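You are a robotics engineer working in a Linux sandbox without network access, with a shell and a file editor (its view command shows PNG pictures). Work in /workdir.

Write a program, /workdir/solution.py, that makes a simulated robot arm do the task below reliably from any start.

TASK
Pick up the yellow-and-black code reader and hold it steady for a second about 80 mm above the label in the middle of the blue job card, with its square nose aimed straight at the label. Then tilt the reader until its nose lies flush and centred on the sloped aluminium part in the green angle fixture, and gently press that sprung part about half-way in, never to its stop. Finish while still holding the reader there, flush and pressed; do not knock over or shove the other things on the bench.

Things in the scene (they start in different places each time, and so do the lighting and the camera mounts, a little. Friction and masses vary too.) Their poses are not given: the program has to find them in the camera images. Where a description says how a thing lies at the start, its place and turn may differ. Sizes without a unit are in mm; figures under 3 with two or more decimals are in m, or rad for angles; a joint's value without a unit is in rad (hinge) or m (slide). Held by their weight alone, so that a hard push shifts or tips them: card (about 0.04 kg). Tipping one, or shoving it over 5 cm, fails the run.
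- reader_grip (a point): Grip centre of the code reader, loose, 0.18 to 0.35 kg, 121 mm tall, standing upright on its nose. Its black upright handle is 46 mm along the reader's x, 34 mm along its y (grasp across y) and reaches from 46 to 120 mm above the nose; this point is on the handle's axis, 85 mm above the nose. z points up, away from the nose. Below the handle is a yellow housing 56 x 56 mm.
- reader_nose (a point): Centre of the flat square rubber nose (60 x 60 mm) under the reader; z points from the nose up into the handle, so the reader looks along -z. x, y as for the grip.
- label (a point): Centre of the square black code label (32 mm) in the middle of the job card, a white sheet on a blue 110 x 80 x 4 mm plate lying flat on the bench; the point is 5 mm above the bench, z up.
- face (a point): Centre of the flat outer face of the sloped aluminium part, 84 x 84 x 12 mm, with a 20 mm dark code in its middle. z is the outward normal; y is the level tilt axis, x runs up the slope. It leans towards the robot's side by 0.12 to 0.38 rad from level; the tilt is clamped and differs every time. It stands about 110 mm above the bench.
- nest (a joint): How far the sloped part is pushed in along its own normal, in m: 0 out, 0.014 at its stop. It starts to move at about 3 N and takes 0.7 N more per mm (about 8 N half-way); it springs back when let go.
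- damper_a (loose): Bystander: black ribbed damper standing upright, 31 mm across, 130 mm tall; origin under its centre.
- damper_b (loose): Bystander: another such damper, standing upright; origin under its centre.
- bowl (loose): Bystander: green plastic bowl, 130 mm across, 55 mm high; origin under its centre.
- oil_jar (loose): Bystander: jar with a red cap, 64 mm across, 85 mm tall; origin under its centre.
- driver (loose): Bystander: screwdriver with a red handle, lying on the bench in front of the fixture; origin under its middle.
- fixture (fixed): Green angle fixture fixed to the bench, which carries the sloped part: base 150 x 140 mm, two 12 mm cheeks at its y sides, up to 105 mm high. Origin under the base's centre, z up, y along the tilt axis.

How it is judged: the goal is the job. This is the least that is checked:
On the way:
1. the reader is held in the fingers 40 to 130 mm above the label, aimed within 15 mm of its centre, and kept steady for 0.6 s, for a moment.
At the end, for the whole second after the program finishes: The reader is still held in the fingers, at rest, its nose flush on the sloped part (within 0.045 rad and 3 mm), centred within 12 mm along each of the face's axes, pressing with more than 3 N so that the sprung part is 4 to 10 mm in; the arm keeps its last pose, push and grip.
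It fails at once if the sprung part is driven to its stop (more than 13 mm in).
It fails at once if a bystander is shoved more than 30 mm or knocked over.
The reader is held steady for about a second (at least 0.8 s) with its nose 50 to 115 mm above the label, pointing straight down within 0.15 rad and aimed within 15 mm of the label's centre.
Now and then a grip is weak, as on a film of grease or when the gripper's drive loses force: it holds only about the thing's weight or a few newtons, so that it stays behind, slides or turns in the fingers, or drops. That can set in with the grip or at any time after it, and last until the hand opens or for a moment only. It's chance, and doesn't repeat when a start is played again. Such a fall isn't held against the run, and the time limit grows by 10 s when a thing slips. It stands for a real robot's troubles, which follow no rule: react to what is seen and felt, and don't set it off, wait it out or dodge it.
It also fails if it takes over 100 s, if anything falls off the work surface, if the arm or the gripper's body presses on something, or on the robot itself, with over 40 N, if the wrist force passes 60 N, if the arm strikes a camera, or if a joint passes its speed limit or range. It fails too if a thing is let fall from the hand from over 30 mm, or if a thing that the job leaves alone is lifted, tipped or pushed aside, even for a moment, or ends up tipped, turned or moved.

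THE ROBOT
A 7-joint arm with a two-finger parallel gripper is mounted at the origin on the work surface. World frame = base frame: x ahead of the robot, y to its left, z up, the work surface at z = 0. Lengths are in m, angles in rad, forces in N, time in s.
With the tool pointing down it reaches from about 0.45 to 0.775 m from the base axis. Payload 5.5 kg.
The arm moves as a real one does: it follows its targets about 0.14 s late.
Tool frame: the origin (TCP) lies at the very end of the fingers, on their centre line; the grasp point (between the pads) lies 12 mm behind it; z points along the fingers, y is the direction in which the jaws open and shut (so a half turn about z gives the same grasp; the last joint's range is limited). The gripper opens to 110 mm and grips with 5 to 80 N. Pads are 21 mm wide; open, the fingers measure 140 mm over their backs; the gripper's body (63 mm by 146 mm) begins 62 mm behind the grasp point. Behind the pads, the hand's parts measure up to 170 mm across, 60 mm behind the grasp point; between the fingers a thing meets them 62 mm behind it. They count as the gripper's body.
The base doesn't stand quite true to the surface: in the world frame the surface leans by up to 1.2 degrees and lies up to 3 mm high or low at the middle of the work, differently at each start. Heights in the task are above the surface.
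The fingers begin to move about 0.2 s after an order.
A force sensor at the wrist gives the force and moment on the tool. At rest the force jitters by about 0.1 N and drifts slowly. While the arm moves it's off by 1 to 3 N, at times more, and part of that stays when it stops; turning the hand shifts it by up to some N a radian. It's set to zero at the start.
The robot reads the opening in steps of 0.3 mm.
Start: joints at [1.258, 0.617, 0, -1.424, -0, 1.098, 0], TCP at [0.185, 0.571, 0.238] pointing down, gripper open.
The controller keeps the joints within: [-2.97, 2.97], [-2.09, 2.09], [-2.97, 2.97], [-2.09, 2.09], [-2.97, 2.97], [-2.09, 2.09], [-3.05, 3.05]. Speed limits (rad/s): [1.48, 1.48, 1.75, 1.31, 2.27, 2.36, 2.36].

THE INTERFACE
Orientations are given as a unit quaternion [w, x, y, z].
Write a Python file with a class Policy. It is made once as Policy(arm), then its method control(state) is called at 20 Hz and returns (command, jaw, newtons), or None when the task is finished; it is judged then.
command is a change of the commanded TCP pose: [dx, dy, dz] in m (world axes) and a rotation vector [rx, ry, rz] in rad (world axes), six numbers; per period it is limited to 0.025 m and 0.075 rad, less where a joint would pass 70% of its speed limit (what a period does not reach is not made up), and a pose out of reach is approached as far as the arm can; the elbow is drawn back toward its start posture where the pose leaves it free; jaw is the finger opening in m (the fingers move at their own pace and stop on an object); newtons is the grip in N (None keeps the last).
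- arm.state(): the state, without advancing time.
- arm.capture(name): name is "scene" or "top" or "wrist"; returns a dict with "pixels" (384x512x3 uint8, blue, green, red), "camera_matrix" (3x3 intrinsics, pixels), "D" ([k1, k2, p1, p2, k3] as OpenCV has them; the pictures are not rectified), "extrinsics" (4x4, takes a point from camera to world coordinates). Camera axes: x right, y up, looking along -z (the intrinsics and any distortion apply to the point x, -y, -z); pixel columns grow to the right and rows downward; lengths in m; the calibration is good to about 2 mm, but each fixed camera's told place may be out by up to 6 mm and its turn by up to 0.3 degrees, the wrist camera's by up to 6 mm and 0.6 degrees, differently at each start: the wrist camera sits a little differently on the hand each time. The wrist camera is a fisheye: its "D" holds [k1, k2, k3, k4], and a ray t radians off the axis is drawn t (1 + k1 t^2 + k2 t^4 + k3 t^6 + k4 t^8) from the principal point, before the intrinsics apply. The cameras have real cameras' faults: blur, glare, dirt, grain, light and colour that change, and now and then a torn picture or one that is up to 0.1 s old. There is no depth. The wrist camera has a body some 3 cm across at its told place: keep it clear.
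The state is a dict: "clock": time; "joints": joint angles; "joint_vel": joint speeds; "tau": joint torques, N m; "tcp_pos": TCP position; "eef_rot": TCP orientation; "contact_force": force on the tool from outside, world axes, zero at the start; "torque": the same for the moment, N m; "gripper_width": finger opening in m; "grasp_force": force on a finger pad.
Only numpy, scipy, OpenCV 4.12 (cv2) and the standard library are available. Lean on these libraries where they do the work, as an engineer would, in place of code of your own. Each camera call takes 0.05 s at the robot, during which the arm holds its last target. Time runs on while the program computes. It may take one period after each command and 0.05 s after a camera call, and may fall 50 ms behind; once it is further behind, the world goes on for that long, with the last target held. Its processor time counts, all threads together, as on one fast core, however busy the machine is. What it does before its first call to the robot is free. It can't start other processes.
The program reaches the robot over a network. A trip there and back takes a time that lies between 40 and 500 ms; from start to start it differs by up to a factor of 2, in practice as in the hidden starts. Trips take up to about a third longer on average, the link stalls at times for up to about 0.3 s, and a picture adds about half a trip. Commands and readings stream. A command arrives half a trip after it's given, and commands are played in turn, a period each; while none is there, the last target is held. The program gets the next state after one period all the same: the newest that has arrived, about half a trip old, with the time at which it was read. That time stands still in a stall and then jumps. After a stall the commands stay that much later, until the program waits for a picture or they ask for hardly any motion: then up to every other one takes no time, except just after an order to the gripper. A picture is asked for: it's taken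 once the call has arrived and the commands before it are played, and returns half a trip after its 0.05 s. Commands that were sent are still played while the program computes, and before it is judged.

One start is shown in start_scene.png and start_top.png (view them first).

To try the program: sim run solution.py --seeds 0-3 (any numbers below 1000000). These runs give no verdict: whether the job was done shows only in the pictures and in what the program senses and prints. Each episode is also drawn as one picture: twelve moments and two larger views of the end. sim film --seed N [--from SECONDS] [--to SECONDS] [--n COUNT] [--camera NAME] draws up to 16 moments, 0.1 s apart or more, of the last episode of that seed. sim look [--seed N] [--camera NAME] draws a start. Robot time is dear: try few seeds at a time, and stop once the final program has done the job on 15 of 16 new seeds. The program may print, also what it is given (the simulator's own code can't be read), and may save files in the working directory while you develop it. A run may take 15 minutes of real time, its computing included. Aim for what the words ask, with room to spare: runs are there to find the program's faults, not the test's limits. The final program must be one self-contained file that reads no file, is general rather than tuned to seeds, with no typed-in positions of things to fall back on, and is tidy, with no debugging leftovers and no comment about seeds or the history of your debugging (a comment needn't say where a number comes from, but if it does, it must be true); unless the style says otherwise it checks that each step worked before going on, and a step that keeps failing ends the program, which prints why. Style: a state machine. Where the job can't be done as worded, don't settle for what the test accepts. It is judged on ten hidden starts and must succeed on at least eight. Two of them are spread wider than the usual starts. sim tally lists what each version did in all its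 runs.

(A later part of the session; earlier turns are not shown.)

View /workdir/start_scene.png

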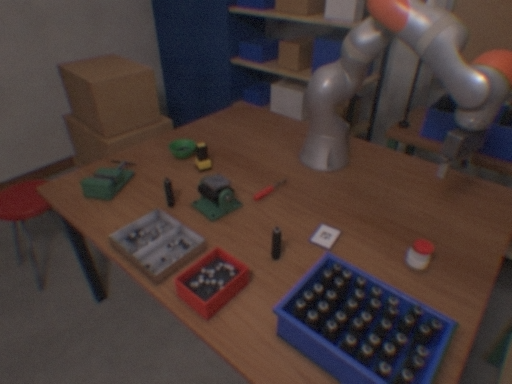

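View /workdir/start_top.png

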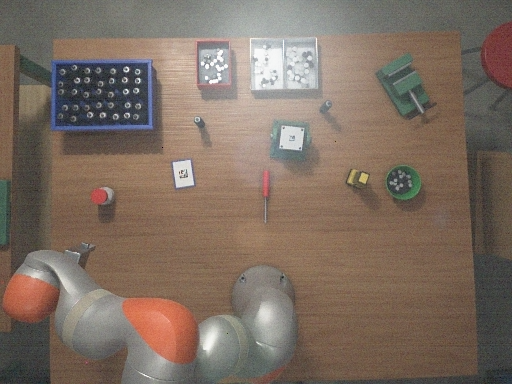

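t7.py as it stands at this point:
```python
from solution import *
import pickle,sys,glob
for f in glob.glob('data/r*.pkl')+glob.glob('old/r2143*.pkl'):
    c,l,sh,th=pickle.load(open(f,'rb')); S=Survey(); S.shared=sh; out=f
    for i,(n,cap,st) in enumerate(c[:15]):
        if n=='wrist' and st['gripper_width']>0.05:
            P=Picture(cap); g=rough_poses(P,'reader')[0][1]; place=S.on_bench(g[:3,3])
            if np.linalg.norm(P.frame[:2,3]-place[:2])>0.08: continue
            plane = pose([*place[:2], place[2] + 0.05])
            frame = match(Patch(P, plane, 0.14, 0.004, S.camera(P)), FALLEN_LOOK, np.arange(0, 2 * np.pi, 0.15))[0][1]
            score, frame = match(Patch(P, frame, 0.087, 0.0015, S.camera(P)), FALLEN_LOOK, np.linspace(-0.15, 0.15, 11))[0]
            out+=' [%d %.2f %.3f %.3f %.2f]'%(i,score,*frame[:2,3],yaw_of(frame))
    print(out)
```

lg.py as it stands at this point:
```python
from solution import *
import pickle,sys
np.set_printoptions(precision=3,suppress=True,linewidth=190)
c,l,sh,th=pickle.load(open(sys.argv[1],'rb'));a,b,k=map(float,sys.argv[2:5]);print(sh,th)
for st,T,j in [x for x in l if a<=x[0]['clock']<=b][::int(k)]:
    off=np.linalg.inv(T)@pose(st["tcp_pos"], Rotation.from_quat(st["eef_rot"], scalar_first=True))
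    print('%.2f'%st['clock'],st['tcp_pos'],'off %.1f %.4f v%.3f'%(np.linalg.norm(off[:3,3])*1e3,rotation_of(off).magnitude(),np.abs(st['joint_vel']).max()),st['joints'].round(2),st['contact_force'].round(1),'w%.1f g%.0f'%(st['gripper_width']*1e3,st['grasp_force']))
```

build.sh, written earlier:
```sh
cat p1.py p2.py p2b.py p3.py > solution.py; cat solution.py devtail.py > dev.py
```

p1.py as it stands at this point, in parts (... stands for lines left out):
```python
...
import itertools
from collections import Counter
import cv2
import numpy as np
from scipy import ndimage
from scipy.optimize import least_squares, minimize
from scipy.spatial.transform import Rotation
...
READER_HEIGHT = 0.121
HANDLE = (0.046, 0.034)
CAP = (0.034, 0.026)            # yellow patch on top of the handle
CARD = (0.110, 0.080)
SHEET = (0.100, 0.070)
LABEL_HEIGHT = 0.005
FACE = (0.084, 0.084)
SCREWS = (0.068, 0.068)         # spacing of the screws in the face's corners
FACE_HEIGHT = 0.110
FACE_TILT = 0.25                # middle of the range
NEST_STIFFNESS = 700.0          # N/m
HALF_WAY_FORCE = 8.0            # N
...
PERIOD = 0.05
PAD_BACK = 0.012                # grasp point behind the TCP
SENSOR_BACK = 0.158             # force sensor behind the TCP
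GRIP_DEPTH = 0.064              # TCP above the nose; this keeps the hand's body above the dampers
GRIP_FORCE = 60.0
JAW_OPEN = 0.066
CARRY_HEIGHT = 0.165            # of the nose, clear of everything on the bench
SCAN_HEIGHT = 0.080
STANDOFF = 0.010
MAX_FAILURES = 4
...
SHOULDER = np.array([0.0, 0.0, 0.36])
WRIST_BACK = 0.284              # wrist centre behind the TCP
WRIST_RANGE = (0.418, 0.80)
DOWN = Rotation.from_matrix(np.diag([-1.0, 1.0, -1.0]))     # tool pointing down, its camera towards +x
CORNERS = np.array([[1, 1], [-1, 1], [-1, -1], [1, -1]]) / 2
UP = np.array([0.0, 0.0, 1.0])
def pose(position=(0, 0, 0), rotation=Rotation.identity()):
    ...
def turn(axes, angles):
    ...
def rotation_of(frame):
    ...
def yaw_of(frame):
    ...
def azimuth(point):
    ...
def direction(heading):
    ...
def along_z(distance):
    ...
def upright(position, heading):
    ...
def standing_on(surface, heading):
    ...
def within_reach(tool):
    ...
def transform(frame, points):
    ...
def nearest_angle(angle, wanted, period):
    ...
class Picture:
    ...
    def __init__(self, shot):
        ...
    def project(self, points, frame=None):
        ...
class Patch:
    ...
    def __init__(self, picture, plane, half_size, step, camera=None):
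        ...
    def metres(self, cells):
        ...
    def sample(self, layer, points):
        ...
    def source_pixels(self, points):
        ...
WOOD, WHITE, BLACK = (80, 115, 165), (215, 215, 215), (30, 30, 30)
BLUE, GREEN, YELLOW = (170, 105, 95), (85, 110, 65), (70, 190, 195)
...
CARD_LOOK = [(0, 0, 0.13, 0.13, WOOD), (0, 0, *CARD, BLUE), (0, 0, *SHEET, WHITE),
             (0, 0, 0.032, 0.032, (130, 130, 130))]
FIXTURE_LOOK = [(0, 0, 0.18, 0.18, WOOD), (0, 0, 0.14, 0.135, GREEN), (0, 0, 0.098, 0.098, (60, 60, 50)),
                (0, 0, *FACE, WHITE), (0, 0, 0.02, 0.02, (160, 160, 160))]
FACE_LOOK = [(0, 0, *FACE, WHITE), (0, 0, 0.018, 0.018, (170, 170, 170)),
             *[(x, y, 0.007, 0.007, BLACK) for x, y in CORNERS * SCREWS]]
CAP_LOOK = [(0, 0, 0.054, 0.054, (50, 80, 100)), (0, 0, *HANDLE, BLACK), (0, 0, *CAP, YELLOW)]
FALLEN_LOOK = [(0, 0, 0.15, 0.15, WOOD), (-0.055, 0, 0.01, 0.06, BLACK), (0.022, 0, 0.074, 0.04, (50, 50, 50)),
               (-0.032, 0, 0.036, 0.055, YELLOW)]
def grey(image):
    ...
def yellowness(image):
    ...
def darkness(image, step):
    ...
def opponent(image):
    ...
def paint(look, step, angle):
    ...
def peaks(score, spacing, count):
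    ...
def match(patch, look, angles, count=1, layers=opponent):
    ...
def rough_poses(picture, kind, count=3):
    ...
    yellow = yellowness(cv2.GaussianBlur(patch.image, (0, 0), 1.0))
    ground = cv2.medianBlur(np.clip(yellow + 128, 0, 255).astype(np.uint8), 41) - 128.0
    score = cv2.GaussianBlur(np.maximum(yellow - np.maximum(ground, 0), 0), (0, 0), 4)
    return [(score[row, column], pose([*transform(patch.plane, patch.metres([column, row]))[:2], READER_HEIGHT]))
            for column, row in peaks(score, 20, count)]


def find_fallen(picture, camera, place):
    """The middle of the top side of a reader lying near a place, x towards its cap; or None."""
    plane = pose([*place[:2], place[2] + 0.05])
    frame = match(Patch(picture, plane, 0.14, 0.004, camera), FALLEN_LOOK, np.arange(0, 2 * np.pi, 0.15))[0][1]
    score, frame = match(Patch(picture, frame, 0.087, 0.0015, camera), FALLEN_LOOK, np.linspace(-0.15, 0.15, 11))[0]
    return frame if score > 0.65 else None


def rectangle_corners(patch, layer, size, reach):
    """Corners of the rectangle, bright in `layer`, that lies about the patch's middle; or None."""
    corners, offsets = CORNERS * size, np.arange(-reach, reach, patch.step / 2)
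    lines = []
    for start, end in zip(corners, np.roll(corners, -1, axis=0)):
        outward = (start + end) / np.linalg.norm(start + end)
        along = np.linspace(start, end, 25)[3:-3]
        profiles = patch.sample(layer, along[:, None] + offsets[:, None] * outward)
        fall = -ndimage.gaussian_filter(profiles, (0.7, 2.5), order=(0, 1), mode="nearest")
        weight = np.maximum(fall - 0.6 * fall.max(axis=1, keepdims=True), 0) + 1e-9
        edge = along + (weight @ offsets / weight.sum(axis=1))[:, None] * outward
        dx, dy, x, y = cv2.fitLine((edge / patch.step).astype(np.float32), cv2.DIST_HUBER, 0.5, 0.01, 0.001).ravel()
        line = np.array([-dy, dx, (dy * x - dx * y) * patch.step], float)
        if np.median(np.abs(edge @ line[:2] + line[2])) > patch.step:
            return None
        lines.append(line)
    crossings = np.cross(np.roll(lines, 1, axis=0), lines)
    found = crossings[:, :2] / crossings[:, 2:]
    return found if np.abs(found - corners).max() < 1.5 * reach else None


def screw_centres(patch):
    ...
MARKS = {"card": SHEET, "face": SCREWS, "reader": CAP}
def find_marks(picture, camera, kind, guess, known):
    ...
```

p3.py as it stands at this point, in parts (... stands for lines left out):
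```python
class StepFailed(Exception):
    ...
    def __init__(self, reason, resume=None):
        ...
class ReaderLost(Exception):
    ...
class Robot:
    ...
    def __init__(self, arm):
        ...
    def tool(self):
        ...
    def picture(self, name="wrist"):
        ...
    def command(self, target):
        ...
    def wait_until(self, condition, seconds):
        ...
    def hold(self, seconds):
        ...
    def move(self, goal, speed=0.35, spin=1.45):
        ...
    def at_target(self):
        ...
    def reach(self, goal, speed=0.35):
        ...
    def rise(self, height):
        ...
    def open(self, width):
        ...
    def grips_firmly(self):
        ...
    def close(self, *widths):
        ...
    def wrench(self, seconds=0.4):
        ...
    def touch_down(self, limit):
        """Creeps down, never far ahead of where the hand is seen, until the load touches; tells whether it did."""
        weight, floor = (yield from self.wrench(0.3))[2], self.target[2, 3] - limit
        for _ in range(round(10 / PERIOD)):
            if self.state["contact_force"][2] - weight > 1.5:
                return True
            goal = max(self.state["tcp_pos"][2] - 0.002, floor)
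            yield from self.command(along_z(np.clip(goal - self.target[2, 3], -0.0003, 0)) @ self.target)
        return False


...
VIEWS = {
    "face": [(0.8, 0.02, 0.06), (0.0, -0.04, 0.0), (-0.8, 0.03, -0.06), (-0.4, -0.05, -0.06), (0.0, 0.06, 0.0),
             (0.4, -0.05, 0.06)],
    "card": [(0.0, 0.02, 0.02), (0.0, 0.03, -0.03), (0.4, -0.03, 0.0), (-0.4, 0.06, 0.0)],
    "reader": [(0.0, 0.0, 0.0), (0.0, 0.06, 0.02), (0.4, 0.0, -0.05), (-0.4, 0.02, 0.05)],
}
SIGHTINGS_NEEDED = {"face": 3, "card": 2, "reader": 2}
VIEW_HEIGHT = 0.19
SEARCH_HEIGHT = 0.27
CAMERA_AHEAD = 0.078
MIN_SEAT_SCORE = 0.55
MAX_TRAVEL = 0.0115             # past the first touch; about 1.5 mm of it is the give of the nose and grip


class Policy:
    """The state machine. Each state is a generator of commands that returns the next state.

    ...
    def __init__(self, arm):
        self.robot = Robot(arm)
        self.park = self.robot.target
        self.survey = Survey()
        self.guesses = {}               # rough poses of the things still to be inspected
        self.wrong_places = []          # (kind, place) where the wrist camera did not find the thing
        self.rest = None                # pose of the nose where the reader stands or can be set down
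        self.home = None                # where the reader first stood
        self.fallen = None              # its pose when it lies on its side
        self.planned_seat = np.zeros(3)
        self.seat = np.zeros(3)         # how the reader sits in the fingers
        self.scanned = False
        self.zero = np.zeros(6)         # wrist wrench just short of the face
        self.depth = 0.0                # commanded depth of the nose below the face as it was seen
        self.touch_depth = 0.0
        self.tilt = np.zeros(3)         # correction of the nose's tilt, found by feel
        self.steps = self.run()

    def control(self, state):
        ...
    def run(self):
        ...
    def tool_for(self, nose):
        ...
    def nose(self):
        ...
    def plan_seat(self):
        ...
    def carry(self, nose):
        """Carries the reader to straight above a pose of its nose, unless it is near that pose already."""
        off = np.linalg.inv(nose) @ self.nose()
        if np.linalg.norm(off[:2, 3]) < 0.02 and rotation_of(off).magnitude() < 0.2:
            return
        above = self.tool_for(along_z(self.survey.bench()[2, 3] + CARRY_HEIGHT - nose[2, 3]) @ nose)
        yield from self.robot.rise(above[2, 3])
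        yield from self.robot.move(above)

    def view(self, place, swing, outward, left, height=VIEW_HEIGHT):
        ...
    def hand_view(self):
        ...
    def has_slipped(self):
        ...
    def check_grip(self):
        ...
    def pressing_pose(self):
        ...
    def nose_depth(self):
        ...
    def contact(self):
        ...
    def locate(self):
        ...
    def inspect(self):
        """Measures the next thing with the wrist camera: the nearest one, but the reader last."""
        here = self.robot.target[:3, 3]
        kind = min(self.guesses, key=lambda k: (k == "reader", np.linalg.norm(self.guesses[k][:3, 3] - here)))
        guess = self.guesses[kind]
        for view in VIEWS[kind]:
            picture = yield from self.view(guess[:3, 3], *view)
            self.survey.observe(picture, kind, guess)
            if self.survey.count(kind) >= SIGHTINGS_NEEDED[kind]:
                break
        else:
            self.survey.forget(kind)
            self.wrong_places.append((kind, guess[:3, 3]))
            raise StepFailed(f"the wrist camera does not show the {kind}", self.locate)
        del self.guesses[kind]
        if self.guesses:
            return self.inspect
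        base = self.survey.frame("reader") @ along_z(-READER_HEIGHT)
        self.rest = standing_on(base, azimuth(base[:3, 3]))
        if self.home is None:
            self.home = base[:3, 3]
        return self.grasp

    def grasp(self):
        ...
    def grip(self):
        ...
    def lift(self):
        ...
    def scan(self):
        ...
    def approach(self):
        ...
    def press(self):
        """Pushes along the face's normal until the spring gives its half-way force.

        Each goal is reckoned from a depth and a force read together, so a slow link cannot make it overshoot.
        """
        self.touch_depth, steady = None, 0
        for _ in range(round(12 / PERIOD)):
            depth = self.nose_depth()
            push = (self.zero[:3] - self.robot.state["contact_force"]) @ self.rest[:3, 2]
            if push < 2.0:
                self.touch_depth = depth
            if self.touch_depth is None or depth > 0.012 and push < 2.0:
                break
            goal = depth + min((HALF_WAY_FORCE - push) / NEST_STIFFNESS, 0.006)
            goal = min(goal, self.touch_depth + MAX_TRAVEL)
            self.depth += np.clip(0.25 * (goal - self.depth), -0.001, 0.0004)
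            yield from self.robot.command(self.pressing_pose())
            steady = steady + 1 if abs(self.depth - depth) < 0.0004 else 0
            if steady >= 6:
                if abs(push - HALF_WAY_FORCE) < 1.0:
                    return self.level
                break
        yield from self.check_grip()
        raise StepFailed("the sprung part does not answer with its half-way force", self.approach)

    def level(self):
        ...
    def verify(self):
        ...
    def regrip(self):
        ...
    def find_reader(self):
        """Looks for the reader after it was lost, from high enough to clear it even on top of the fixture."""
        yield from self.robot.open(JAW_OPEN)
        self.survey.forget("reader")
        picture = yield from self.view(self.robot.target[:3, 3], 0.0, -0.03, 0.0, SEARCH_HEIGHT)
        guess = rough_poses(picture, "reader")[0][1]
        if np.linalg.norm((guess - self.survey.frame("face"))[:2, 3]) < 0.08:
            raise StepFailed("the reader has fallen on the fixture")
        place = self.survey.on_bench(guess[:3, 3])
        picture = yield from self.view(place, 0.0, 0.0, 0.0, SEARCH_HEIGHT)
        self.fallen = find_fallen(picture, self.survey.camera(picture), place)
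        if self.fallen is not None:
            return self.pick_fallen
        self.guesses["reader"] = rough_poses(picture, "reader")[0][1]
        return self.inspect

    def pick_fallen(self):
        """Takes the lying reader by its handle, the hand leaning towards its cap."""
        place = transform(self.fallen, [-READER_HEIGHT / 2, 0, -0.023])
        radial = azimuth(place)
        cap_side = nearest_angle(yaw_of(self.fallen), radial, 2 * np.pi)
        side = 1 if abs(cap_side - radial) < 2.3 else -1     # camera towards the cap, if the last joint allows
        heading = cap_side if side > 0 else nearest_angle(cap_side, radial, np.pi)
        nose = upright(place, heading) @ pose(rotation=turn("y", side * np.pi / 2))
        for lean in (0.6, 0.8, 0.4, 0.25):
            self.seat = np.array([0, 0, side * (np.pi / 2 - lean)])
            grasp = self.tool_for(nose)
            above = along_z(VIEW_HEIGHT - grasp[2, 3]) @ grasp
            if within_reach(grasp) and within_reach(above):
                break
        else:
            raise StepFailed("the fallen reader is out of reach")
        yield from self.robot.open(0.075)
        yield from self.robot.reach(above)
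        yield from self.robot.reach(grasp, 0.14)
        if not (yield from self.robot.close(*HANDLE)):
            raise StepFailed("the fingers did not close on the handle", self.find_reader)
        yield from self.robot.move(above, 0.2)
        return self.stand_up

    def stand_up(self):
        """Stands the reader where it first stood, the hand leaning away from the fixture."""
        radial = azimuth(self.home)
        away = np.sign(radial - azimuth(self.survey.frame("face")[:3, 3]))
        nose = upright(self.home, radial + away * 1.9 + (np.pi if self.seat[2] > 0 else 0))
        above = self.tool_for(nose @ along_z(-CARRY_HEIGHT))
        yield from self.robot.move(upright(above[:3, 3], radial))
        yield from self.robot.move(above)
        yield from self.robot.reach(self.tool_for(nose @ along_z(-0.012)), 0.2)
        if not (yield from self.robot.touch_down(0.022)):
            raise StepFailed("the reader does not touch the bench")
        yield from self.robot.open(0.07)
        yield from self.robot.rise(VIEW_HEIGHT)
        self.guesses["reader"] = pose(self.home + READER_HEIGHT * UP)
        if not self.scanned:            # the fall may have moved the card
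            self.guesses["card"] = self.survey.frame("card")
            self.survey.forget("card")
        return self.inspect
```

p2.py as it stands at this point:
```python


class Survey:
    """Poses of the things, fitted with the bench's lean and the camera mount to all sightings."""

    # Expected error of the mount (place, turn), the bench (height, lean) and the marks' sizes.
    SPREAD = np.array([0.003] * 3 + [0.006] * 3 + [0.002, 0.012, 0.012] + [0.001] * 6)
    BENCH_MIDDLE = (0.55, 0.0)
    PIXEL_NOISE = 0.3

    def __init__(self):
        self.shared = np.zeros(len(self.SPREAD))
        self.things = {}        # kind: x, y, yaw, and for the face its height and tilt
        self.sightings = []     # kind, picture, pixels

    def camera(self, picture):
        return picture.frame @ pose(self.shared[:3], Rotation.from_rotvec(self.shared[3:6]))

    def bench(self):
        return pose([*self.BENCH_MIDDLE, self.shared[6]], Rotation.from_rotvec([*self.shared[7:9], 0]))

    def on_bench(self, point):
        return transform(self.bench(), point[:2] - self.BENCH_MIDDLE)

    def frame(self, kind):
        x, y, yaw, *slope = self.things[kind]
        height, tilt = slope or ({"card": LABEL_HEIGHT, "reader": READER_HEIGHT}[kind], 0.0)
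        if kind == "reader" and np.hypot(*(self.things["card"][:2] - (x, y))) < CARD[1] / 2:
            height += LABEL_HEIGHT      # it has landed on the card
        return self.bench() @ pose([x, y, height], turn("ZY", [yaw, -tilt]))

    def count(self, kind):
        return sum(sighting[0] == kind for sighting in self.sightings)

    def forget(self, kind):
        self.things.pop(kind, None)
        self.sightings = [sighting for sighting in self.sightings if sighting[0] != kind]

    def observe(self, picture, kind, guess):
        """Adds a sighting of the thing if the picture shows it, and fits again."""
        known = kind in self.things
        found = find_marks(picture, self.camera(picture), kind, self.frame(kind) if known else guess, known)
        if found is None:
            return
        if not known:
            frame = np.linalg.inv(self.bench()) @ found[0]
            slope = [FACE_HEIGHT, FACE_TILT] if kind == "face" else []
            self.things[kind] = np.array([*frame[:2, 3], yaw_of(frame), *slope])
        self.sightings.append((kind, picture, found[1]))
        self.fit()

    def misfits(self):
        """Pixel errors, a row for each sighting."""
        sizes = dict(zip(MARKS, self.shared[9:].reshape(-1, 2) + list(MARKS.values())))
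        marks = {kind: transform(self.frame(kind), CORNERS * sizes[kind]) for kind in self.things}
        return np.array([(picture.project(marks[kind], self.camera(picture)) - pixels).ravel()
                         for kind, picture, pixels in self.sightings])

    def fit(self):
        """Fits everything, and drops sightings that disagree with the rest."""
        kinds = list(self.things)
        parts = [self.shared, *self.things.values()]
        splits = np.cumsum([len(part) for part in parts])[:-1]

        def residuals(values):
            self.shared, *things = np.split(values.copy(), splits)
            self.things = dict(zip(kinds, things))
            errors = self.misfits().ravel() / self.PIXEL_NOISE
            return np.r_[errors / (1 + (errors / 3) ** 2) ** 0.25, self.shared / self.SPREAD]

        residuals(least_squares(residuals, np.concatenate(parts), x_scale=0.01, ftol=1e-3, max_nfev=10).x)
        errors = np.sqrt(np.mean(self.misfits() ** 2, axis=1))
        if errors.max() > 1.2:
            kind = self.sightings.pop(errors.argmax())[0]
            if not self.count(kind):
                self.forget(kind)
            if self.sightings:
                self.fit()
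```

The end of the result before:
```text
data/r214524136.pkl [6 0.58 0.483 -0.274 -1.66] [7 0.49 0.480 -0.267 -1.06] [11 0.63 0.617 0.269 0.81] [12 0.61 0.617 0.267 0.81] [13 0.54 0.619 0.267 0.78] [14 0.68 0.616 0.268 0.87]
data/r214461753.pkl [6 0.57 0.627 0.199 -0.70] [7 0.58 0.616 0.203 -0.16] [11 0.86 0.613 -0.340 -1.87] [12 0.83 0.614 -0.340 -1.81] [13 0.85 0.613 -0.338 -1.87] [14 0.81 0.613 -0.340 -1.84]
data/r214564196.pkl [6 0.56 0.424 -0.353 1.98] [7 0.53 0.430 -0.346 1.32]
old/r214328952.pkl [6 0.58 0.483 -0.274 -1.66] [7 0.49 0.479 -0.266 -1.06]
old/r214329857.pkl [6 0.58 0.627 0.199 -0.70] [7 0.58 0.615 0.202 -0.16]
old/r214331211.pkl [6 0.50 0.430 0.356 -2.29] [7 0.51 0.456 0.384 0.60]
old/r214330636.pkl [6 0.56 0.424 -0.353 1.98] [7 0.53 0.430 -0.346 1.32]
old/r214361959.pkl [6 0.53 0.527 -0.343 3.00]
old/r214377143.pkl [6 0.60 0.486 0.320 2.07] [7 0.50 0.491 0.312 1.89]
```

```bash
cd /workdir; sed -i "s/            out+=' \[%d.*/            cs=match(Patch(P,g,0.07,0.001,S.camera(P)),CAP_LOOK,np.arange(0,np.pi,.1))[0][0]; out+=' [%d %.2f cap %.2f]'%(i,score,cs)/; s#old/r2143\*#old/r*#" t7.py; python3 t7.py
```

```text
data/r214524136.pkl [6 0.58 cap 0.89] [7 0.49 cap 0.87] [11 0.63 cap 0.66] [12 0.61 cap 0.65] [13 0.54 cap 0.60] [14 0.68 cap 0.65]
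data/r214461753.pkl [6 0.57 cap 0.82] [7 0.58 cap 0.82] [11 0.86 cap 0.67] [12 0.83 cap 0.67] [13 0.85 cap 0.69] [14 0.81 cap 0.66]
data/r214564196.pkl [6 0.56 cap 0.88] [7 0.53 cap 0.88]
old/r214077493.pkl [6 0.60 cap 0.73] [7 0.53 cap 0.82]
old/r213770119.pkl [5 0.60 cap 0.86] [7 0.40 cap 0.44]
old/r214281402.pkl [6 0.44 cap 0.85] [7 0.54 cap 0.79]
old/r214071903.pkl [6 0.62 cap 0.81] [7 0.62 cap 0.85]
old/r214328952.pkl [6 0.58 cap 0.89] [7 0.49 cap 0.88]
old/r214329857.pkl [6 0.58 cap 0.83] [7 0.58 cap 0.82]
old/r214071673.pkl [6 0.44 cap 0.85] [7 0.54 cap 0.78]
old/r213771278.pkl [5 0.57 cap 0.83]
old/r214331211.pkl [6 0.50 cap 0.87] [7 0.51 cap 0.86]
old/r214330636.pkl [6 0.56 cap 0.88] [7 0.53 cap 0.88]
old/r214361959.pkl [6 0.53 cap 0.82]
old/r214284755.pkl [6 0.60 cap 0.73] [7 0.53 cap 0.82]
old/r214067969.pkl [6 0.56 cap 0.87] [7 0.44 cap 0.90]
old/r214377143.pkl [6 0.60 cap 0.84] [7 0.50 cap 0.87]
old/r214282339.pkl [6 0.62 cap 0.81] [7 0.60 cap 0.84]
```

```bash
cd /workdir; python3 - <<'E'
s=open('p1.py').read()
a=s.index("def find_fallen");b=s.index("def rectangle_corners")
s=s[:a]+'''def find_fallen(picture, camera, place):
    """Fits a lying reader near a place on the bench.

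    Returns the middle of its top side with x towards the cap, or None; and whether a standing one fits as well.
    """
    wide = Patch(picture, pose(place + 0.05 * UP), 0.14, 0.004, camera)
    frame = match(wide, FALLEN_LOOK, np.arange(0, 2 * np.pi, 0.15))[0][1]
    score, frame = match(Patch(picture, frame, 0.087, 0.0015, camera), FALLEN_LOOK, np.linspace(-0.15, 0.15, 11))[0]
    top = Patch(picture, pose(place + READER_HEIGHT * UP), 0.06, 0.001, camera)
    standing = match(top, CAP_LOOK, np.arange(0, np.pi, 0.1))[0][0]
    return frame if score > 0.5 else None, standing > score + 0.06


'''+s[b:]
open('p1.py','w').write(s)
s=open('p3.py').read()
s=s.replace('''        self.fallen = find_fallen(picture, self.survey.camera(picture), place)
        if self.fallen is not None:
''','''        self.fallen, may_stand = find_fallen(picture, self.survey.camera(picture), place)
        if self.fallen is not None and not may_stand:
''')
s=s.replace('''            raise StepFailed(f"the wrist camera does not show the {kind}", self.locate)
        del self.guesses[kind]
''','''            raise StepFailed(f"the wrist camera does not show the {kind}",
                             self.locate if self.fallen is None else self.pick_fallen)
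        del self.guesses[kind]
        self.fallen = None
''')
s=s.replace('''        self.guesses["reader"] = pose(self.home''','''        self.fallen = None
        self.guesses["reader"] = pose(self.home''')
open('p3.py','w').write(s)
E
sh build.sh
mk(){ (cat dev.py; echo "WHEN='''$2'''"; cat drop.py) > $1; }
mk d1.py "not s.scanned and p[2]>0.22 and abs(p[1]-s.survey.frame('card')[1,3])<0.22"
mk d2.py "not s.scanned and p[2]<0.16 and abs(p[1]-s.survey.frame('card')[1,3])<0.01"
mv data/r*.pkl old; sim run d1.py --seeds 10; sim run d2.py --seeds 13
```

```text
seed 10: ran (105.01 s, 1.26 s of it while the program computed)
  peaks (forces smoothed over 0.04 s; joint_speed as a share of its limit): {'wrist_N': 28.62, 'joint_speed': 0.7}
  printed:
    [0.0] locate [0.3] inspect face 1 face 2 face 3 [9.7] inspect card 1 card 2 [14.6] inspect reader 1 reader 2 [20.2] grasp [23.2] grip s(0.2 0.0 0.00 o0.93) [24.6] lift s(0.2 -0.7 0.01 o0.94) [26.0] scan DROP 28.425 [ 0.5815 -0.0803  0.2283] 29.8 s, scan: the reader has left the fingers
    [29.8] find_reader [35.9] pick_fallen [44.1] stand_up [56.5] inspect card 1 card 2 [65.0] inspect reader 1 reader 2 [70.6] grasp [73.6] grip s(0.6 0.0 0.00 o0.95) [74.9] lift s(0.6 15.2 0.01 o1.10) s(0.6 15.2 0.01 o1.10) 77.0 s, lift: the reader has slipped in the fingers
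    [77.0] regrip [79.5] grip s(0.6 0.0 0.00 o0.96) [80.9] lift s(0.6 -0.2 0.01 o0.95) [82.3] scan s(0.6 -0.9 0.01 o0.96) [88.8] approach s(0.6 -0.5 0.01 o0.89) s(0.6 -0.0 0.01 o0.86) [95.9] press data/r214741595.pkl
    [99.7] level c(8.0N 28 9 d10.1 t0.000 0.000) data/r214741595.pkl
    c(8.2N -20 9 d10.2 t0.010 0.000) c(7.9N -13 12 d9.9 t0.005 0.000) [102.4] verify s(0.6 -0.4 0.01 o0.86) data/r214741595.pkl
    c(7.9N -11 11 d9.9 t0.005 0.000) Done: pressing with 7.9 N, 8.9 mm past the first touch.
    data/r214741595.pkl
seed 10 drawn, picture: /workdir/pics/film_20_10.png
1 run
seed 13: ran (74.04 s, 0.95 s of it while the program computed)
  peaks (forces smoothed over 0.04 s; joint_speed as a share of its limit): {'wrist_N': 6.5, 'joint_speed': 0.52}
  printed:
    [0.0] locate [0.4] inspect card 1 card 2 [6.3] inspect face 1 face 2 face 3 [14.0] inspect reader 1 reader 2 [19.1] grasp [23.7] grip s(0.4 0.0 0.00 o1.01) [25.7] lift s(0.4 -0.0 0.00 o1.00) [27.5] scan DROP 32.0167 [0.5217 0.2249 0.1585] 33.4 s, scan: the reader has left the fingers
    [33.4] find_reader [39.8] inspect reader 1 reader 2 [44.4] grasp [48.6] grip s(0.4 0.0 0.00 o0.89) [50.3] lift s(0.4 -0.2 0.01 o0.90) [52.0] scan s(0.4 0.2 0.02 o1.01) [57.1] approach s(0.4 -0.3 0.02 o0.90) s(0.4 -0.3 0.02 o0.86) [64.4] press [68.4] level c(7.9N -7 -20 d9.1 t0.000 0.000) c(8.1N -4 18 d9.2 t0.000 -0.010) c(8.0N -8 -1 d9.0 t0.000 -0.005) [71.3] verify s(0.4 -0.1 0.02 o0.86) c(7.9N -8 -6 d9.0 t0.000 -0.005) Done: pressing with 7.9 N, 8.9 mm past the first touch.
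    data/r214786954.pkl
seed 13 drawn, picture: /workdir/pics/film_21_13.png
1 run
```

```bash
cd /workdir; sim film --seed 10 --from 37 --to 58 --n 16 --camera scene; python3 lg.py data/r214741595.pkl 39 57 5 | cut -c1-150; sim tally | tail -8
```

View /workdir/pics/film_21_13.png

```text
picture: /workdir/pics/part_1_10.png
[ 0.004 -0.002 -0.003  0.003  0.005  0.006 -0.001  0.005  0.006  0.     0.     0.     0.     0.    -0.   ] {'face': array([0.104, 0.016, 0.051, 0.115,
39.02 [ 0.619 -0.344  0.19 ] off 0.1 0.0008 v0.094 [-0.72  1.16  0.05 -0.68  0.48  1.6   1.03] [ 0.3 -0.  -0.1] w75.1 g0
39.25 [ 0.619 -0.344  0.19 ] off 6.4 0.0001 v0.085 [-0.73  1.16  0.07 -0.68  0.46  1.6   1.03] [ 0.1 -0.   0. ] w75.1 g0
39.46 [ 0.619 -0.344  0.19 ] off 24.5 0.0001 v0.075 [-0.74  1.16  0.09 -0.68  0.45  1.6   1.04] [0.2 0.1 0. ] w75.1 g0
39.77 [ 0.619 -0.344  0.185] off 47.1 0.0001 v0.066 [-0.74  1.16  0.11 -0.69  0.43  1.59  1.04] [0.5 0.1 0.3] w75.1 g0
40.02 [ 0.619 -0.344  0.17 ] off 64.4 0.0001 v0.118 [-0.75  1.18  0.12 -0.69  0.41  1.57  1.03] [ 0.4 -0.3  0.8] w75.1 g0
40.27 [ 0.619 -0.344  0.144] off 71.0 0.0000 v0.147 [-0.75  1.21  0.14 -0.7   0.4   1.53  1.02] [ 0.3 -0.5  0.4] w75.1 g0
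40.52 [ 0.619 -0.344  0.113] off 69.2 0.0001 v0.181 [-0.76  1.25  0.15 -0.7   0.39  1.5   1.  ] [ 0.2 -0.6  0.6] w75.1 g0
40.76 [ 0.619 -0.344  0.081] off 57.4 0.0001 v0.196 [-0.76  1.3   0.16 -0.69  0.38  1.46  0.99] [ 0.2 -0.3  0.5] w75.1 g0
41.03 [ 0.619 -0.344  0.049] off 33.5 0.0001 v0.173 [-0.76  1.35  0.17 -0.67  0.36  1.43  0.98] [-0.3  0.1 -0.3] w75.1 g0
41.27 [ 0.619 -0.344  0.027] off 12.6 0.0002 v0.120 [-0.76  1.38  0.17 -0.66  0.36  1.42  0.97] [ 0.2 -0.5 -0. ] w75.1 g0
41.52 [ 0.619 -0.344  0.016] off 1.5 0.0002 v0.038 [-0.76  1.4   0.18 -0.65  0.35  1.41  0.97] [ 0.3 -0.  -0.3] w75.1 g0
41.73 [ 0.619 -0.344  0.015] off 0.1 0.0001 v0.028 [-0.77  1.41  0.19 -0.64  0.34  1.41  0.97] [ 0.3 -0.1  0.1] w75.1 g0
41.98 [ 0.619 -0.344  0.015] off 0.0 0.0001 v0.025 [-0.77  1.41  0.19 -0.64  0.33  1.41  0.97] [ 0.2 -0.2 -0. ] w75.1 g0
42.27 [ 0.619 -0.344  0.015] off 0.0 0.0001 v0.022 [-0.77  1.41  0.2  -0.64  0.33  1.41  0.97] [ 0.3 -0.1  0. ] w75.1 g0
42.47 [ 0.619 -0.344  0.015] off 0.0 0.0001 v0.021 [-0.77  1.41  0.2  -0.64  0.32  1.41  0.97] [ 0.3 -0.1  0.3] w45.7 g60
42.77 [ 0.619 -0.344  0.015] off 4.6 0.0001 v0.017 [-0.77  1.41  0.21 -0.64  0.32  1.41  0.97] [ 0.3 -0.2  0.6] w45.7 g60
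43.01 [ 0.619 -0.344  0.015] off 30.8 0.0000 v0.015 [-0.77  1.41  0.21 -0.64  0.31  1.41  0.98] [ 0.3 -0.3  0.4] w45.7 g60
43.27 [ 0.619 -0.344  0.017] off 70.9 0.0004 v0.071 [-0.78  1.4   0.22 -0.65  0.31  1.41  0.98] [ 0.3 -0.  -3.2] w45.7 g60
43.48 [ 0.619 -0.344  0.034] off 101.2 0.0004 v0.192 [-0.78  1.38  0.22 -0.66  0.31  1.42  0.99] [ 0.4  0.1 -3.5] w45.7 g60
43.72 [ 0.619 -0.344  0.069] off 103.0 0.0003 v0.268 [-0.78  1.32  0.23 -0.69  0.31  1.44  1.01] [ 0.2 -0.5 -2.9] w45.7 g60
44.02 [ 0.619 -0.344  0.126] off 63.6 0.0001 v0.233 [-0.79  1.24  0.23 -0.7   0.31  1.5   1.04] [-0.7  0.5 -2. ] w45.7 g60
44.27 [ 0.619 -0.344  0.165] off 25.5 0.0191 v0.166 [-0.79  1.19  0.24 -0.69  0.31  1.55  1.07] [-0.3 -0.2 -1.2] w45.7 g60
44.52 [ 0.619 -0.344  0.187] off 26.5 0.0952 v0.056 [-0.79  1.17  0.24 -0.69  0.31  1.58  1.08] [ 0.1 -0.4 -1.4] w45.7 g60
44.77 [ 0.62  -0.341  0.19 ] off 58.3 0.2135 v0.075 [-0.78  1.16  0.24 -0.69  0.31  1.58  1.08] [ 0.2 -0.9 -1.9] w45.7 g60
45.02 [ 0.626 -0.325  0.191] off 88.7 0.3276 v0.203 [-0.76  1.15  0.25 -0.7   0.29  1.57  1.04] [-0.2 -1.  -2.4] w45.7 g60
45.25 [ 0.636 -0.298  0.194] off 116.5 0.4335 v0.306 [-0.72  1.14  0.26 -0.72  0.27  1.56  0.98] [-0.1 -0.9 -2.5] w45.7 g60
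45.44 [ 0.646 -0.266  0.196] off 147.0 0.5520 v0.376 [-0.67  1.12  0.27 -0.75  0.24  1.55  0.92] [ 0.3 -0.8 -2.2] w45.7 g60
45.77 [ 0.662 -0.198  0.201] off 143.1 0.5434 v0.449 [-0.57  1.07  0.29 -0.81  0.18  1.51  0.78] [ 0.  -0.3 -1.9] w45.7 g60
45.94 [ 0.668 -0.155  0.205] off 164.9 0.6324 v0.467 [-0.5   1.04  0.3  -0.85  0.14  1.49  0.7 ] [ 0.7 -0.4 -1.4] w45.7 g60
46.28 [ 0.672 -0.066  0.212] off 136.1 0.5284 v0.449 [-0.36  0.97  0.31 -0.94  0.05  1.42  0.54] [ 0.7 -0.  -2. ] w45.7 g60
46.52 [ 0.668 -0.005  0.216] off 127.8 0.5012 v0.428 [-0.26  0.92  0.32 -1.01 -0.01  1.37  0.44] [ 0.6  0.3 -1.3] w45.7 g60
46.71 [0.661 0.042 0.22 ] off 122.4 0.4839 v0.417 [-0.18  0.88  0.32 -1.07 -0.05  1.33  0.37] [ 1.1 -0.4 -1.8] w45.7 g60
47.02 [0.645 0.108 0.226] off 83.9 0.3345 v0.371 [-0.06  0.82  0.32 -1.15 -0.12  1.27  0.26] [ 0.5  0.6 -2.1] w45.7 g60
47.28 [0.63  0.153 0.23 ] off 52.5 0.2108 v0.306 [ 0.03  0.78  0.32 -1.2  -0.16  1.23  0.2 ] [-0.   0.9 -2. ] w45.7 g60
47.52 [0.619 0.181 0.232] off 24.8 0.0946 v0.235 [ 0.1   0.75  0.3  -1.24 -0.19  1.2   0.15] [-0.1  0.7 -1.7] w45.7 g60
47.77 [0.611 0.199 0.234] off 5.6 0.1452 v0.142 [ 0.14  0.74  0.28 -1.26 -0.2   1.18  0.12] [-0.4  0.5 -2.2] w45.7 g60
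48.03 [0.609 0.204 0.234] off 0.3 0.4150 v0.159 [ 0.17  0.72  0.26 -1.27 -0.19  1.16  0.11] [ 0.1 -0.2 -2.2] w45.7 g60
48.28 [0.609 0.204 0.234] off 0.4 0.6381 v0.785 [ 0.23  0.68  0.19 -1.34 -0.2   1.07  0.22] [ 0.6 -0.3 -2. ] w45.7 g60
48.49 [0.609 0.203 0.234] off 0.6 0.8020 v1.282 [ 0.32  0.63  0.1  -1.43 -0.25  0.95  0.42] [ 0.5 -0.4 -1.8] w45.7 g60
48.74 [0.609 0.203 0.233] off 1.1 0.7877 v1.628 [ 0.51  0.6  -0.07 -1.53 -0.39  0.82  0.81] [-0.1 -0.5 -2.2] w45.7 g60
48.98 [0.608 0.203 0.232] off 1.9 0.6603 v1.640 [ 0.71  0.62 -0.24 -1.58 -0.54  0.79  1.21] [ 0.1  0.  -2.1] w45.7 g60
49.25 [0.608 0.203 0.232] off 3.6 0.3687 v1.221 [ 0.91  0.71 -0.42 -1.57 -0.65  0.84  1.61] [ 0.1  0.  -2.4] w45.7 g60
49.52 [0.609 0.204 0.233] off 34.3 0.1651 v0.462 [ 1.    0.8  -0.5  -1.53 -0.68  0.91  1.84] [ 0.1  0.3 -2.1] w45.7 g60
49.76 [0.609 0.204 0.231] off 78.5 0.1169 v0.082 [ 1.02  0.82 -0.52 -1.52 -0.68  0.93  1.89] [ 0.2  0.1 -0.8] w45.7 g60
50.01 [0.609 0.204 0.21 ] off 101.4 0.1145 v0.225 [ 1.02  0.86 -0.52 -1.52 -0.68  0.91  1.92] [-0.3 -0.3 -0.9] w45.7 g60
50.27 [0.609 0.204 0.166] off 82.3 0.1145 v0.341 [ 1.01  0.93 -0.51 -1.52 -0.69  0.86  1.98] [ 0.4 -0.  -1.5] w45.7 g60
50.52 [0.609 0.204 0.12 ] off 39.0 0.1146 v0.317 [ 1.01  1.02 -0.51 -1.51 -0.68  0.81  2.04] [ 0.5 -0.2 -2.1] w45.7 g60
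50.74 [0.609 0.204 0.091] off 10.3 0.1147 v0.184 [ 1.01  1.08 -0.51 -1.5  -0.68  0.78  2.07] [ 0.5 -0.2 -3. ] w45.7 g60
51.01 [0.609 0.203 0.081] off 0.7 0.1147 v0.010 [ 1.01  1.1  -0.51 -1.49 -0.68  0.77  2.09] [ 0.1 -0.3 -2.4] w45.7 g60
51.12 [0.609 0.203 0.08 ] off 0.9 0.1147 v0.005 [ 1.01  1.1  -0.51 -1.49 -0.68  0.77  2.09] [ 0.1 -0.3 -2.3] w45.7 g60
51.52 [0.609 0.203 0.08 ] off 1.0 0.1147 v0.002 [ 1.01  1.1  -0.51 -1.49 -0.68  0.77  2.08] [ 0.1 -0.1 -2.1] w45.7 g60
51.77 [0.609 0.203 0.08 ] off 1.0 0.1147 v0.006 [ 1.01  1.1  -0.51 -1.49 -0.68  0.77  2.08] [ 0.2 -0.2 -2.2] w45.7 g60
52.01 [0.609 0.203 0.08 ] off 1.0 0.1146 v0.004 [ 1.01  1.1  -0.51 -1.49 -0.68  0.77  2.08] [ 0.1 -0.1 -2.2] w45.7 g60
52.27 [0.609 0.203 0.08 ] off 1.0 0.1146 v0.005 [ 1.01  1.1  -0.51 -1.49 -0.67  0.77  2.08] [ 0.2 -0.2 -2.1] w45.7 g60
52.49 [0.609 0.203 0.08 ] off 0.3 0.0354 v0.004 [ 1.01  1.1  -0.51 -1.49 -0.67  0.77  2.08] [ 0.2 -0.2 -2.1] w45.7 g60
52.77 [0.609 0.203 0.08 ] off 1.0 0.1146 v0.005 [ 1.01  1.1  -0.52 -1.49 -0.67  0.77  2.08] [ 0.1 -0.2 -2.2] w45.7 g60
53.03 [0.609 0.203 0.081] off 0.6 0.0766 v0.279 [ 1.03  1.12 -0.53 -1.48 -0.66  0.79  2.11] [ 0.2 -0.6 -2. ] w45.7 g60
53.27 [0.609 0.204 0.081] off 0.2 0.0071 v0.075 [ 1.04  1.15 -0.54 -1.44 -0.65  0.84  2.16] [ 0.3  0.1 -2. ] w45.7 g60
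53.51 [0.609 0.204 0.081] off 0.1 0.0003 v0.006 [ 1.04  1.15 -0.54 -1.44 -0.65  0.85  2.17] [ 0.2 -0.1 -1.9] w45.7 g60
53.76 [0.609 0.204 0.081] off 0.3 0.0001 v0.007 [ 1.04  1.15 -0.54 -1.44 -0.65  0.85  2.17] [ 0.1  0.  -2. ] w45.7 g60
54.01 [0.609 0.204 0.081] off 1.8 0.0001 v0.006 [ 1.04  1.15 -0.54 -1.44 -0.65  0.85  2.17] [ 0.1 -0.1 -2.1] w45.7 g60
54.27 [0.609 0.204 0.081] off 2.0 0.0001 v0.010 [ 1.04  1.15 -0.54 -1.44 -0.65  0.85  2.17] [ 0.2  0.1 -1.9] w45.7 g60
54.52 [0.609 0.204 0.08 ] off 2.0 0.0001 v0.011 [ 1.04  1.15 -0.54 -1.44 -0.66  0.85  2.18] [ 0.1 -0.2 -2.2] w45.7 g60
54.77 [0.609 0.204 0.079] off 2.0 0.0001 v0.008 [ 1.04  1.16 -0.54 -1.44 -0.66  0.85  2.18] [ 0.1 -0.1 -2. ] w45.7 g60
55.02 [0.609 0.204 0.078] off 1.6 0.0002 v0.007 [ 1.04  1.16 -0.54 -1.44 -0.66  0.85  2.18] [-1.   1.1  4.1] w45.7 g60
55.25 [0.609 0.204 0.078] off 1.4 0.0011 v0.005 [ 1.04  1.16 -0.54 -1.44 -0.66  0.85  2.18] [-5.4  3.3 16.4] w45.7 g60
55.52 [0.609 0.204 0.077] off 0.9 0.0013 v0.051 [ 1.04  1.16 -0.54 -1.44 -0.66  0.85  2.18] [-1.8 -1.6 -0.9] w48.7 g0
55.77 [0.609 0.204 0.076] off 7.5 0.0002 v0.003 [ 1.04  1.16 -0.53 -1.44 -0.66  0.85  2.18] [ 0.3 -0.2  0.3] w69.8 g0
55.99 [0.609 0.204 0.076] off 46.9 0.0002 v0.003 [ 1.04  1.16 -0.53 -1.44 -0.66  0.85  2.18] [ 0.2 -0.3  0.2] w70.1 g0
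56.25 [0.609 0.204 0.083] off 86.5 0.0004 v0.166 [ 1.04  1.15 -0.53 -1.44 -0.66  0.85  2.18] [ 0.5 -0.2 -1.6] w70.1 g0
56.47 [0.609 0.204 0.113] off 76.7 0.0004 v0.343 [ 1.04  1.09 -0.54 -1.46 -0.67  0.87  2.14] [-0.2 -0.1 -0.5] w70.1 g0
56.77 [0.609 0.204 0.161] off 30.2 0.0183 v0.295 [ 1.04  1.   -0.55 -1.48 -0.67  0.92  2.08] [ 0.2 -0.1  0.7] w70.1 g0
56.96 [0.609 0.204 0.184] off 38.9 0.0714 v0.133 [ 1.05  0.96 -0.55 -1.48 -0.68  0.94  2.06] [ 0.2 -0.4  1.3] w70.1 g0
version 4, dev2.py: 3 runs, on seeds 4-6; peak wrist force 7 N, highest fall 0 mm, largest shift of a thing to be left alone 0 mm
version 5, dev.py: 6 runs, on seeds 10-15; peak wrist force 7 N, highest fall 0 mm, largest shift of a thing to be left alone 0 mm
version 6, d1.py: 1 runs, on seeds 10; peak wrist force 6 N, highest fall 139 mm, largest shift of a thing to be left alone 0 mm
version 7, d2.py: 1 runs, on seeds 13; peak wrist force 6 N, highest fall 71 mm, largest shift of a thing to be left alone 0 mm
version 8, d3.py: 1 runs, on seeds 12; peak wrist force 7 N, highest fall 0 mm, largest shift of a thing to be left alone 0 mm
version 9, d1.py: 1 runs, on seeds 10; peak wrist force 29 N, highest fall 139 mm, largest shift of a thing to be left alone 0 mm
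version 10, d2.py: 1 runs, on seeds 13; peak wrist force 6 N, highest fall 53 mm, largest shift of a thing to be left alone 0 mm
The program as it stands hasn't run.
```

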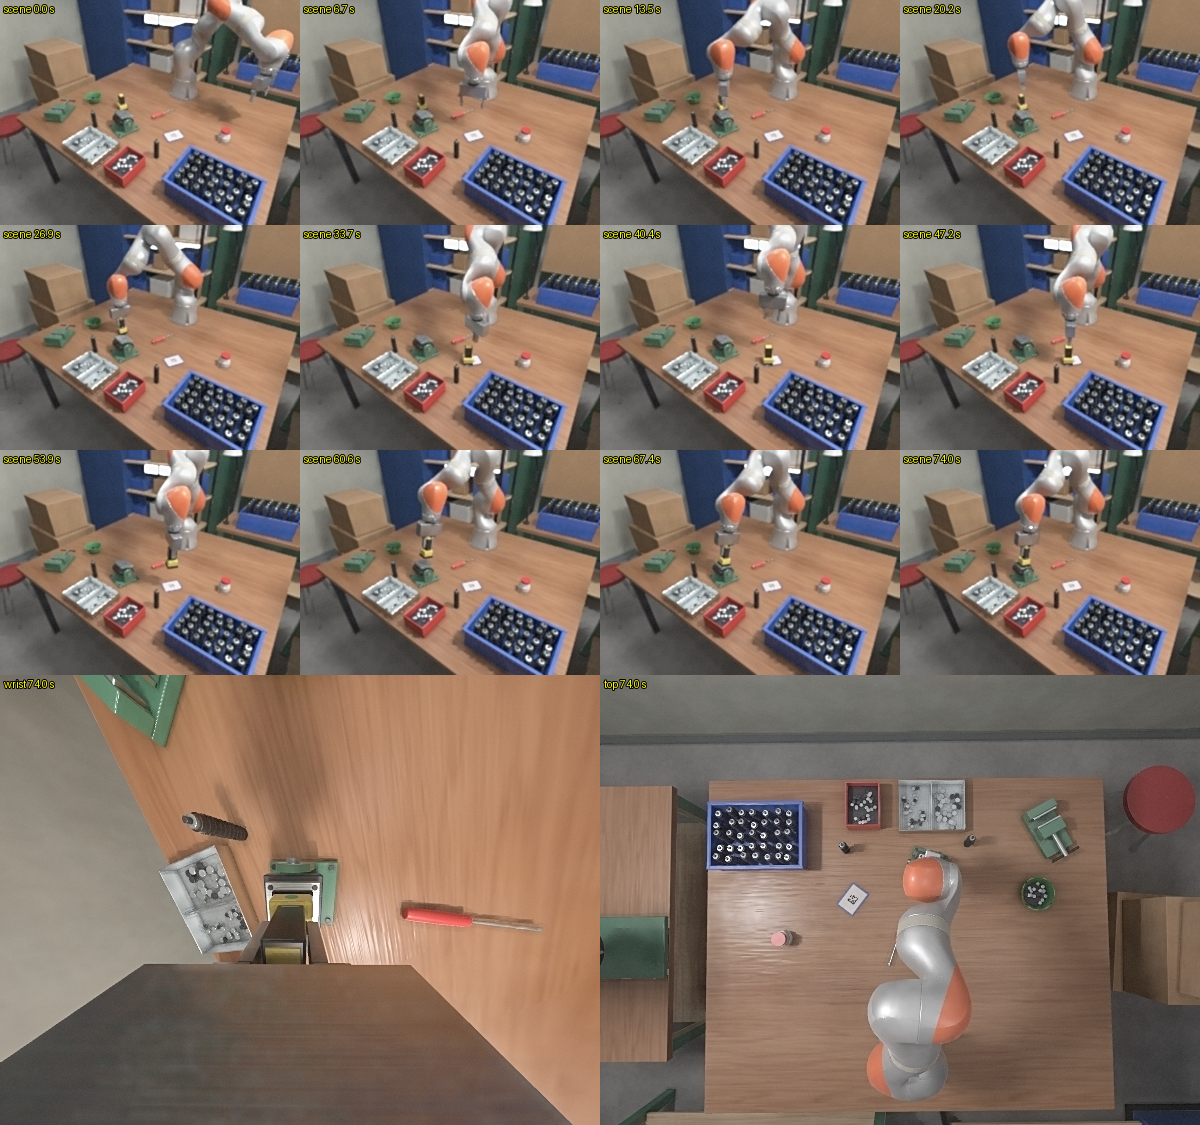

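```bash
cd /workdir; python3 - <<'E'
s=open('p3.py').read()
s=s.replace('self.state["tcp_pos"][2] - 0.002, floor','self.state["tcp_pos"][2] - 0.0012, floor').replace("round(10 / PERIOD)","round(12 / PERIOD)")
s=s.replace("nose @ along_z(-0.012)), 0.2)","nose @ along_z(-0.010)), 0.2)").replace("touch_down(0.022)","touch_down(0.02)")
s=s.replace("        yield from self.robot.move(above)\n        yield from self.robot.reach(self.tool_for(nose","        yield from self.robot.move(above, spin=1.0)\n        yield from self.robot.reach(self.tool_for(nose")
s=s.replace("along_z(VIEW_HEIGHT - grasp[2, 3])","along_z(CARRY_HEIGHT + GRIP_DEPTH - grasp[2, 3])")
s=s.replace("yield from self.robot.reach(grasp, 0.14)","yield from self.robot.reach(grasp, 0.18)").replace("self.robot.move(above, 0.2)","self.robot.move(above, 0.25)")
s=s.replace("MIN_SEAT_SCORE = 0.55","MIN_SEAT_SCORE = 0.5")
s=s.replace('''        self.fallen, may_stand = find_fallen(picture, self.survey.camera(picture), place)
''','''        self.fallen, may_stand = find_fallen(picture, self.survey.camera(picture), place)
        self.card_in_doubt = not (self.scanned or self.survey.confirms(picture, "card"))
''')
s=s.replace("        if not self.scanned:            # the fall may have moved the card\n","        if self.card_in_doubt:\n")
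s=s.replace("        self.planned_seat = np.zeros(3)\n","        self.card_in_doubt = False      # the fall may have moved the card\n        self.planned_seat = np.zeros(3)\n")
open('p3.py','w').write(s)
s=open('p2.py').read()
s=s.replace("    def misfits(self):",'''    def confirms(self, picture, kind):
        """Whether the picture shows the thing still in its place."""
        found = find_marks(picture, self.camera(picture), kind, self.frame(kind), True)
        return found is not None and np.linalg.norm((found[0] - self.frame(kind))[:3, 3]) < 0.004

    def misfits(self):''')
open('p2.py','w').write(s)
E
sh build.sh
cat > skew.py <<'E'
_l = _Base.scan
def scan(s):
    if not hasattr(s, '_sk'):
        s._sk = 1
        yield from s.robot.reach(s.tool_for(s.rest @ along_z(-0.001)))
        s.robot.jaw = 0.038; yield from s.robot.hold(0.8)
        yield from s.robot.reach(s.rest @ np.linalg.inv(nose_in_tool([0, 0.032, 0.25])))
        yield from s.robot.close(0.034); print('SKEWED', end=' ')
    return (yield from _l(s))
_Base.scan = scan
E
cat dev.py skew.py > d4.py
mk(){ (cat dev.py; echo "WHEN='''$2'''"; cat drop.py) > $1; }
mk d1.py "s.scanned and p[2]>0.22 and abs(p[1]-s.survey.frame('card')[1,3])>0.03"
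mv data/r*.pkl old; sim run d4.py --seeds 20; sim run d1.py --seeds 21
```

```text
seed 20: ran (66.36 s, 0.84 s of it while the program computed)
  peaks (forces smoothed over 0.04 s; joint_speed as a share of its limit): {'wrist_N': 5.75, 'joint_speed': 0.54}
  printed:
    [0.0] locate [0.5] inspect card 1 card 2 [6.4] inspect face 1 face 2 face 3 [13.7] inspect reader 1 reader 2 [19.2] grasp [22.5] grip s(0.4 0.0 0.00 o0.99) [24.3] lift s(0.4 0.5 -0.00 o0.99) SKEWED [30.6] scan s(0.4 28.9 0.31 o1.06) s(0.4 29.6 0.30 o1.05) 38.3 s, scan: the reader has slipped in the fingers
    [38.3] regrip [44.1] grip s(-5.3 0.0 0.00 o1.07) [45.8] lift s(-5.3 -0.1 0.01 o1.09) [47.6] scan s(-5.3 -0.2 0.01 o1.11) [50.9] approach s(-5.3 -1.1 0.01 o1.00) s(-5.3 -0.8 0.01 o1.01) [58.2] press [62.0] level c(7.9N 13 25 d8.3 t0.000 0.000) c(7.6N 8 7 d8.4 t0.010 0.010) [63.6] verify s(-5.3 -0.8 0.01 o1.02) c(7.6N 8 6 d8.4 t0.010 0.010) Done: pressing with 7.6 N, 9.2 mm past the first touch.
    data/r214866696.pkl
seed 20 drawn, picture: /workdir/pics/film_22_20.png
1 run
seed 21: ran (48.78 s, 0.76 s of it while the program computed)
  peaks (forces smoothed over 0.04 s; joint_speed as a share of its limit): {'wrist_N': 5.69, 'joint_speed': 0.55}
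  printed:
    [0.0] locate [0.5] inspect face 1 face 2 face 3 [10.9] inspect card 1 card 2 [16.2] inspect reader 1 reader 2 [22.2] grasp [25.5] grip s(0.3 0.0 0.00 o1.00) [27.7] lift s(0.3 -1.4 0.03 o1.10) [29.5] scan s(0.3 -1.5 0.03 o1.10) [36.0] approach DROP 37.2917 [ 0.6107 -0.1478  0.2291] 38.8 s, approach: the reader has left the fingers
    [38.8] find_reader [47.1] pick_fallen 47.1 s, pick_fallen: the fallen reader is out of reach
    [47.1] pick_fallen 47.1 s, pick_fallen: the fallen reader is out of reach
    [47.1] pick_fallen 47.1 s, pick_fallen: the fallen reader is out of reach
    [47.1] pick_fallen 47.1 s, pick_fallen: the fallen reader is out of reach
    Giving up: pick_fallen failed 4 times.
    data/r214893537.pkl
seed 21 drawn, picture: /workdir/pics/film_23_21.png
1 run
```

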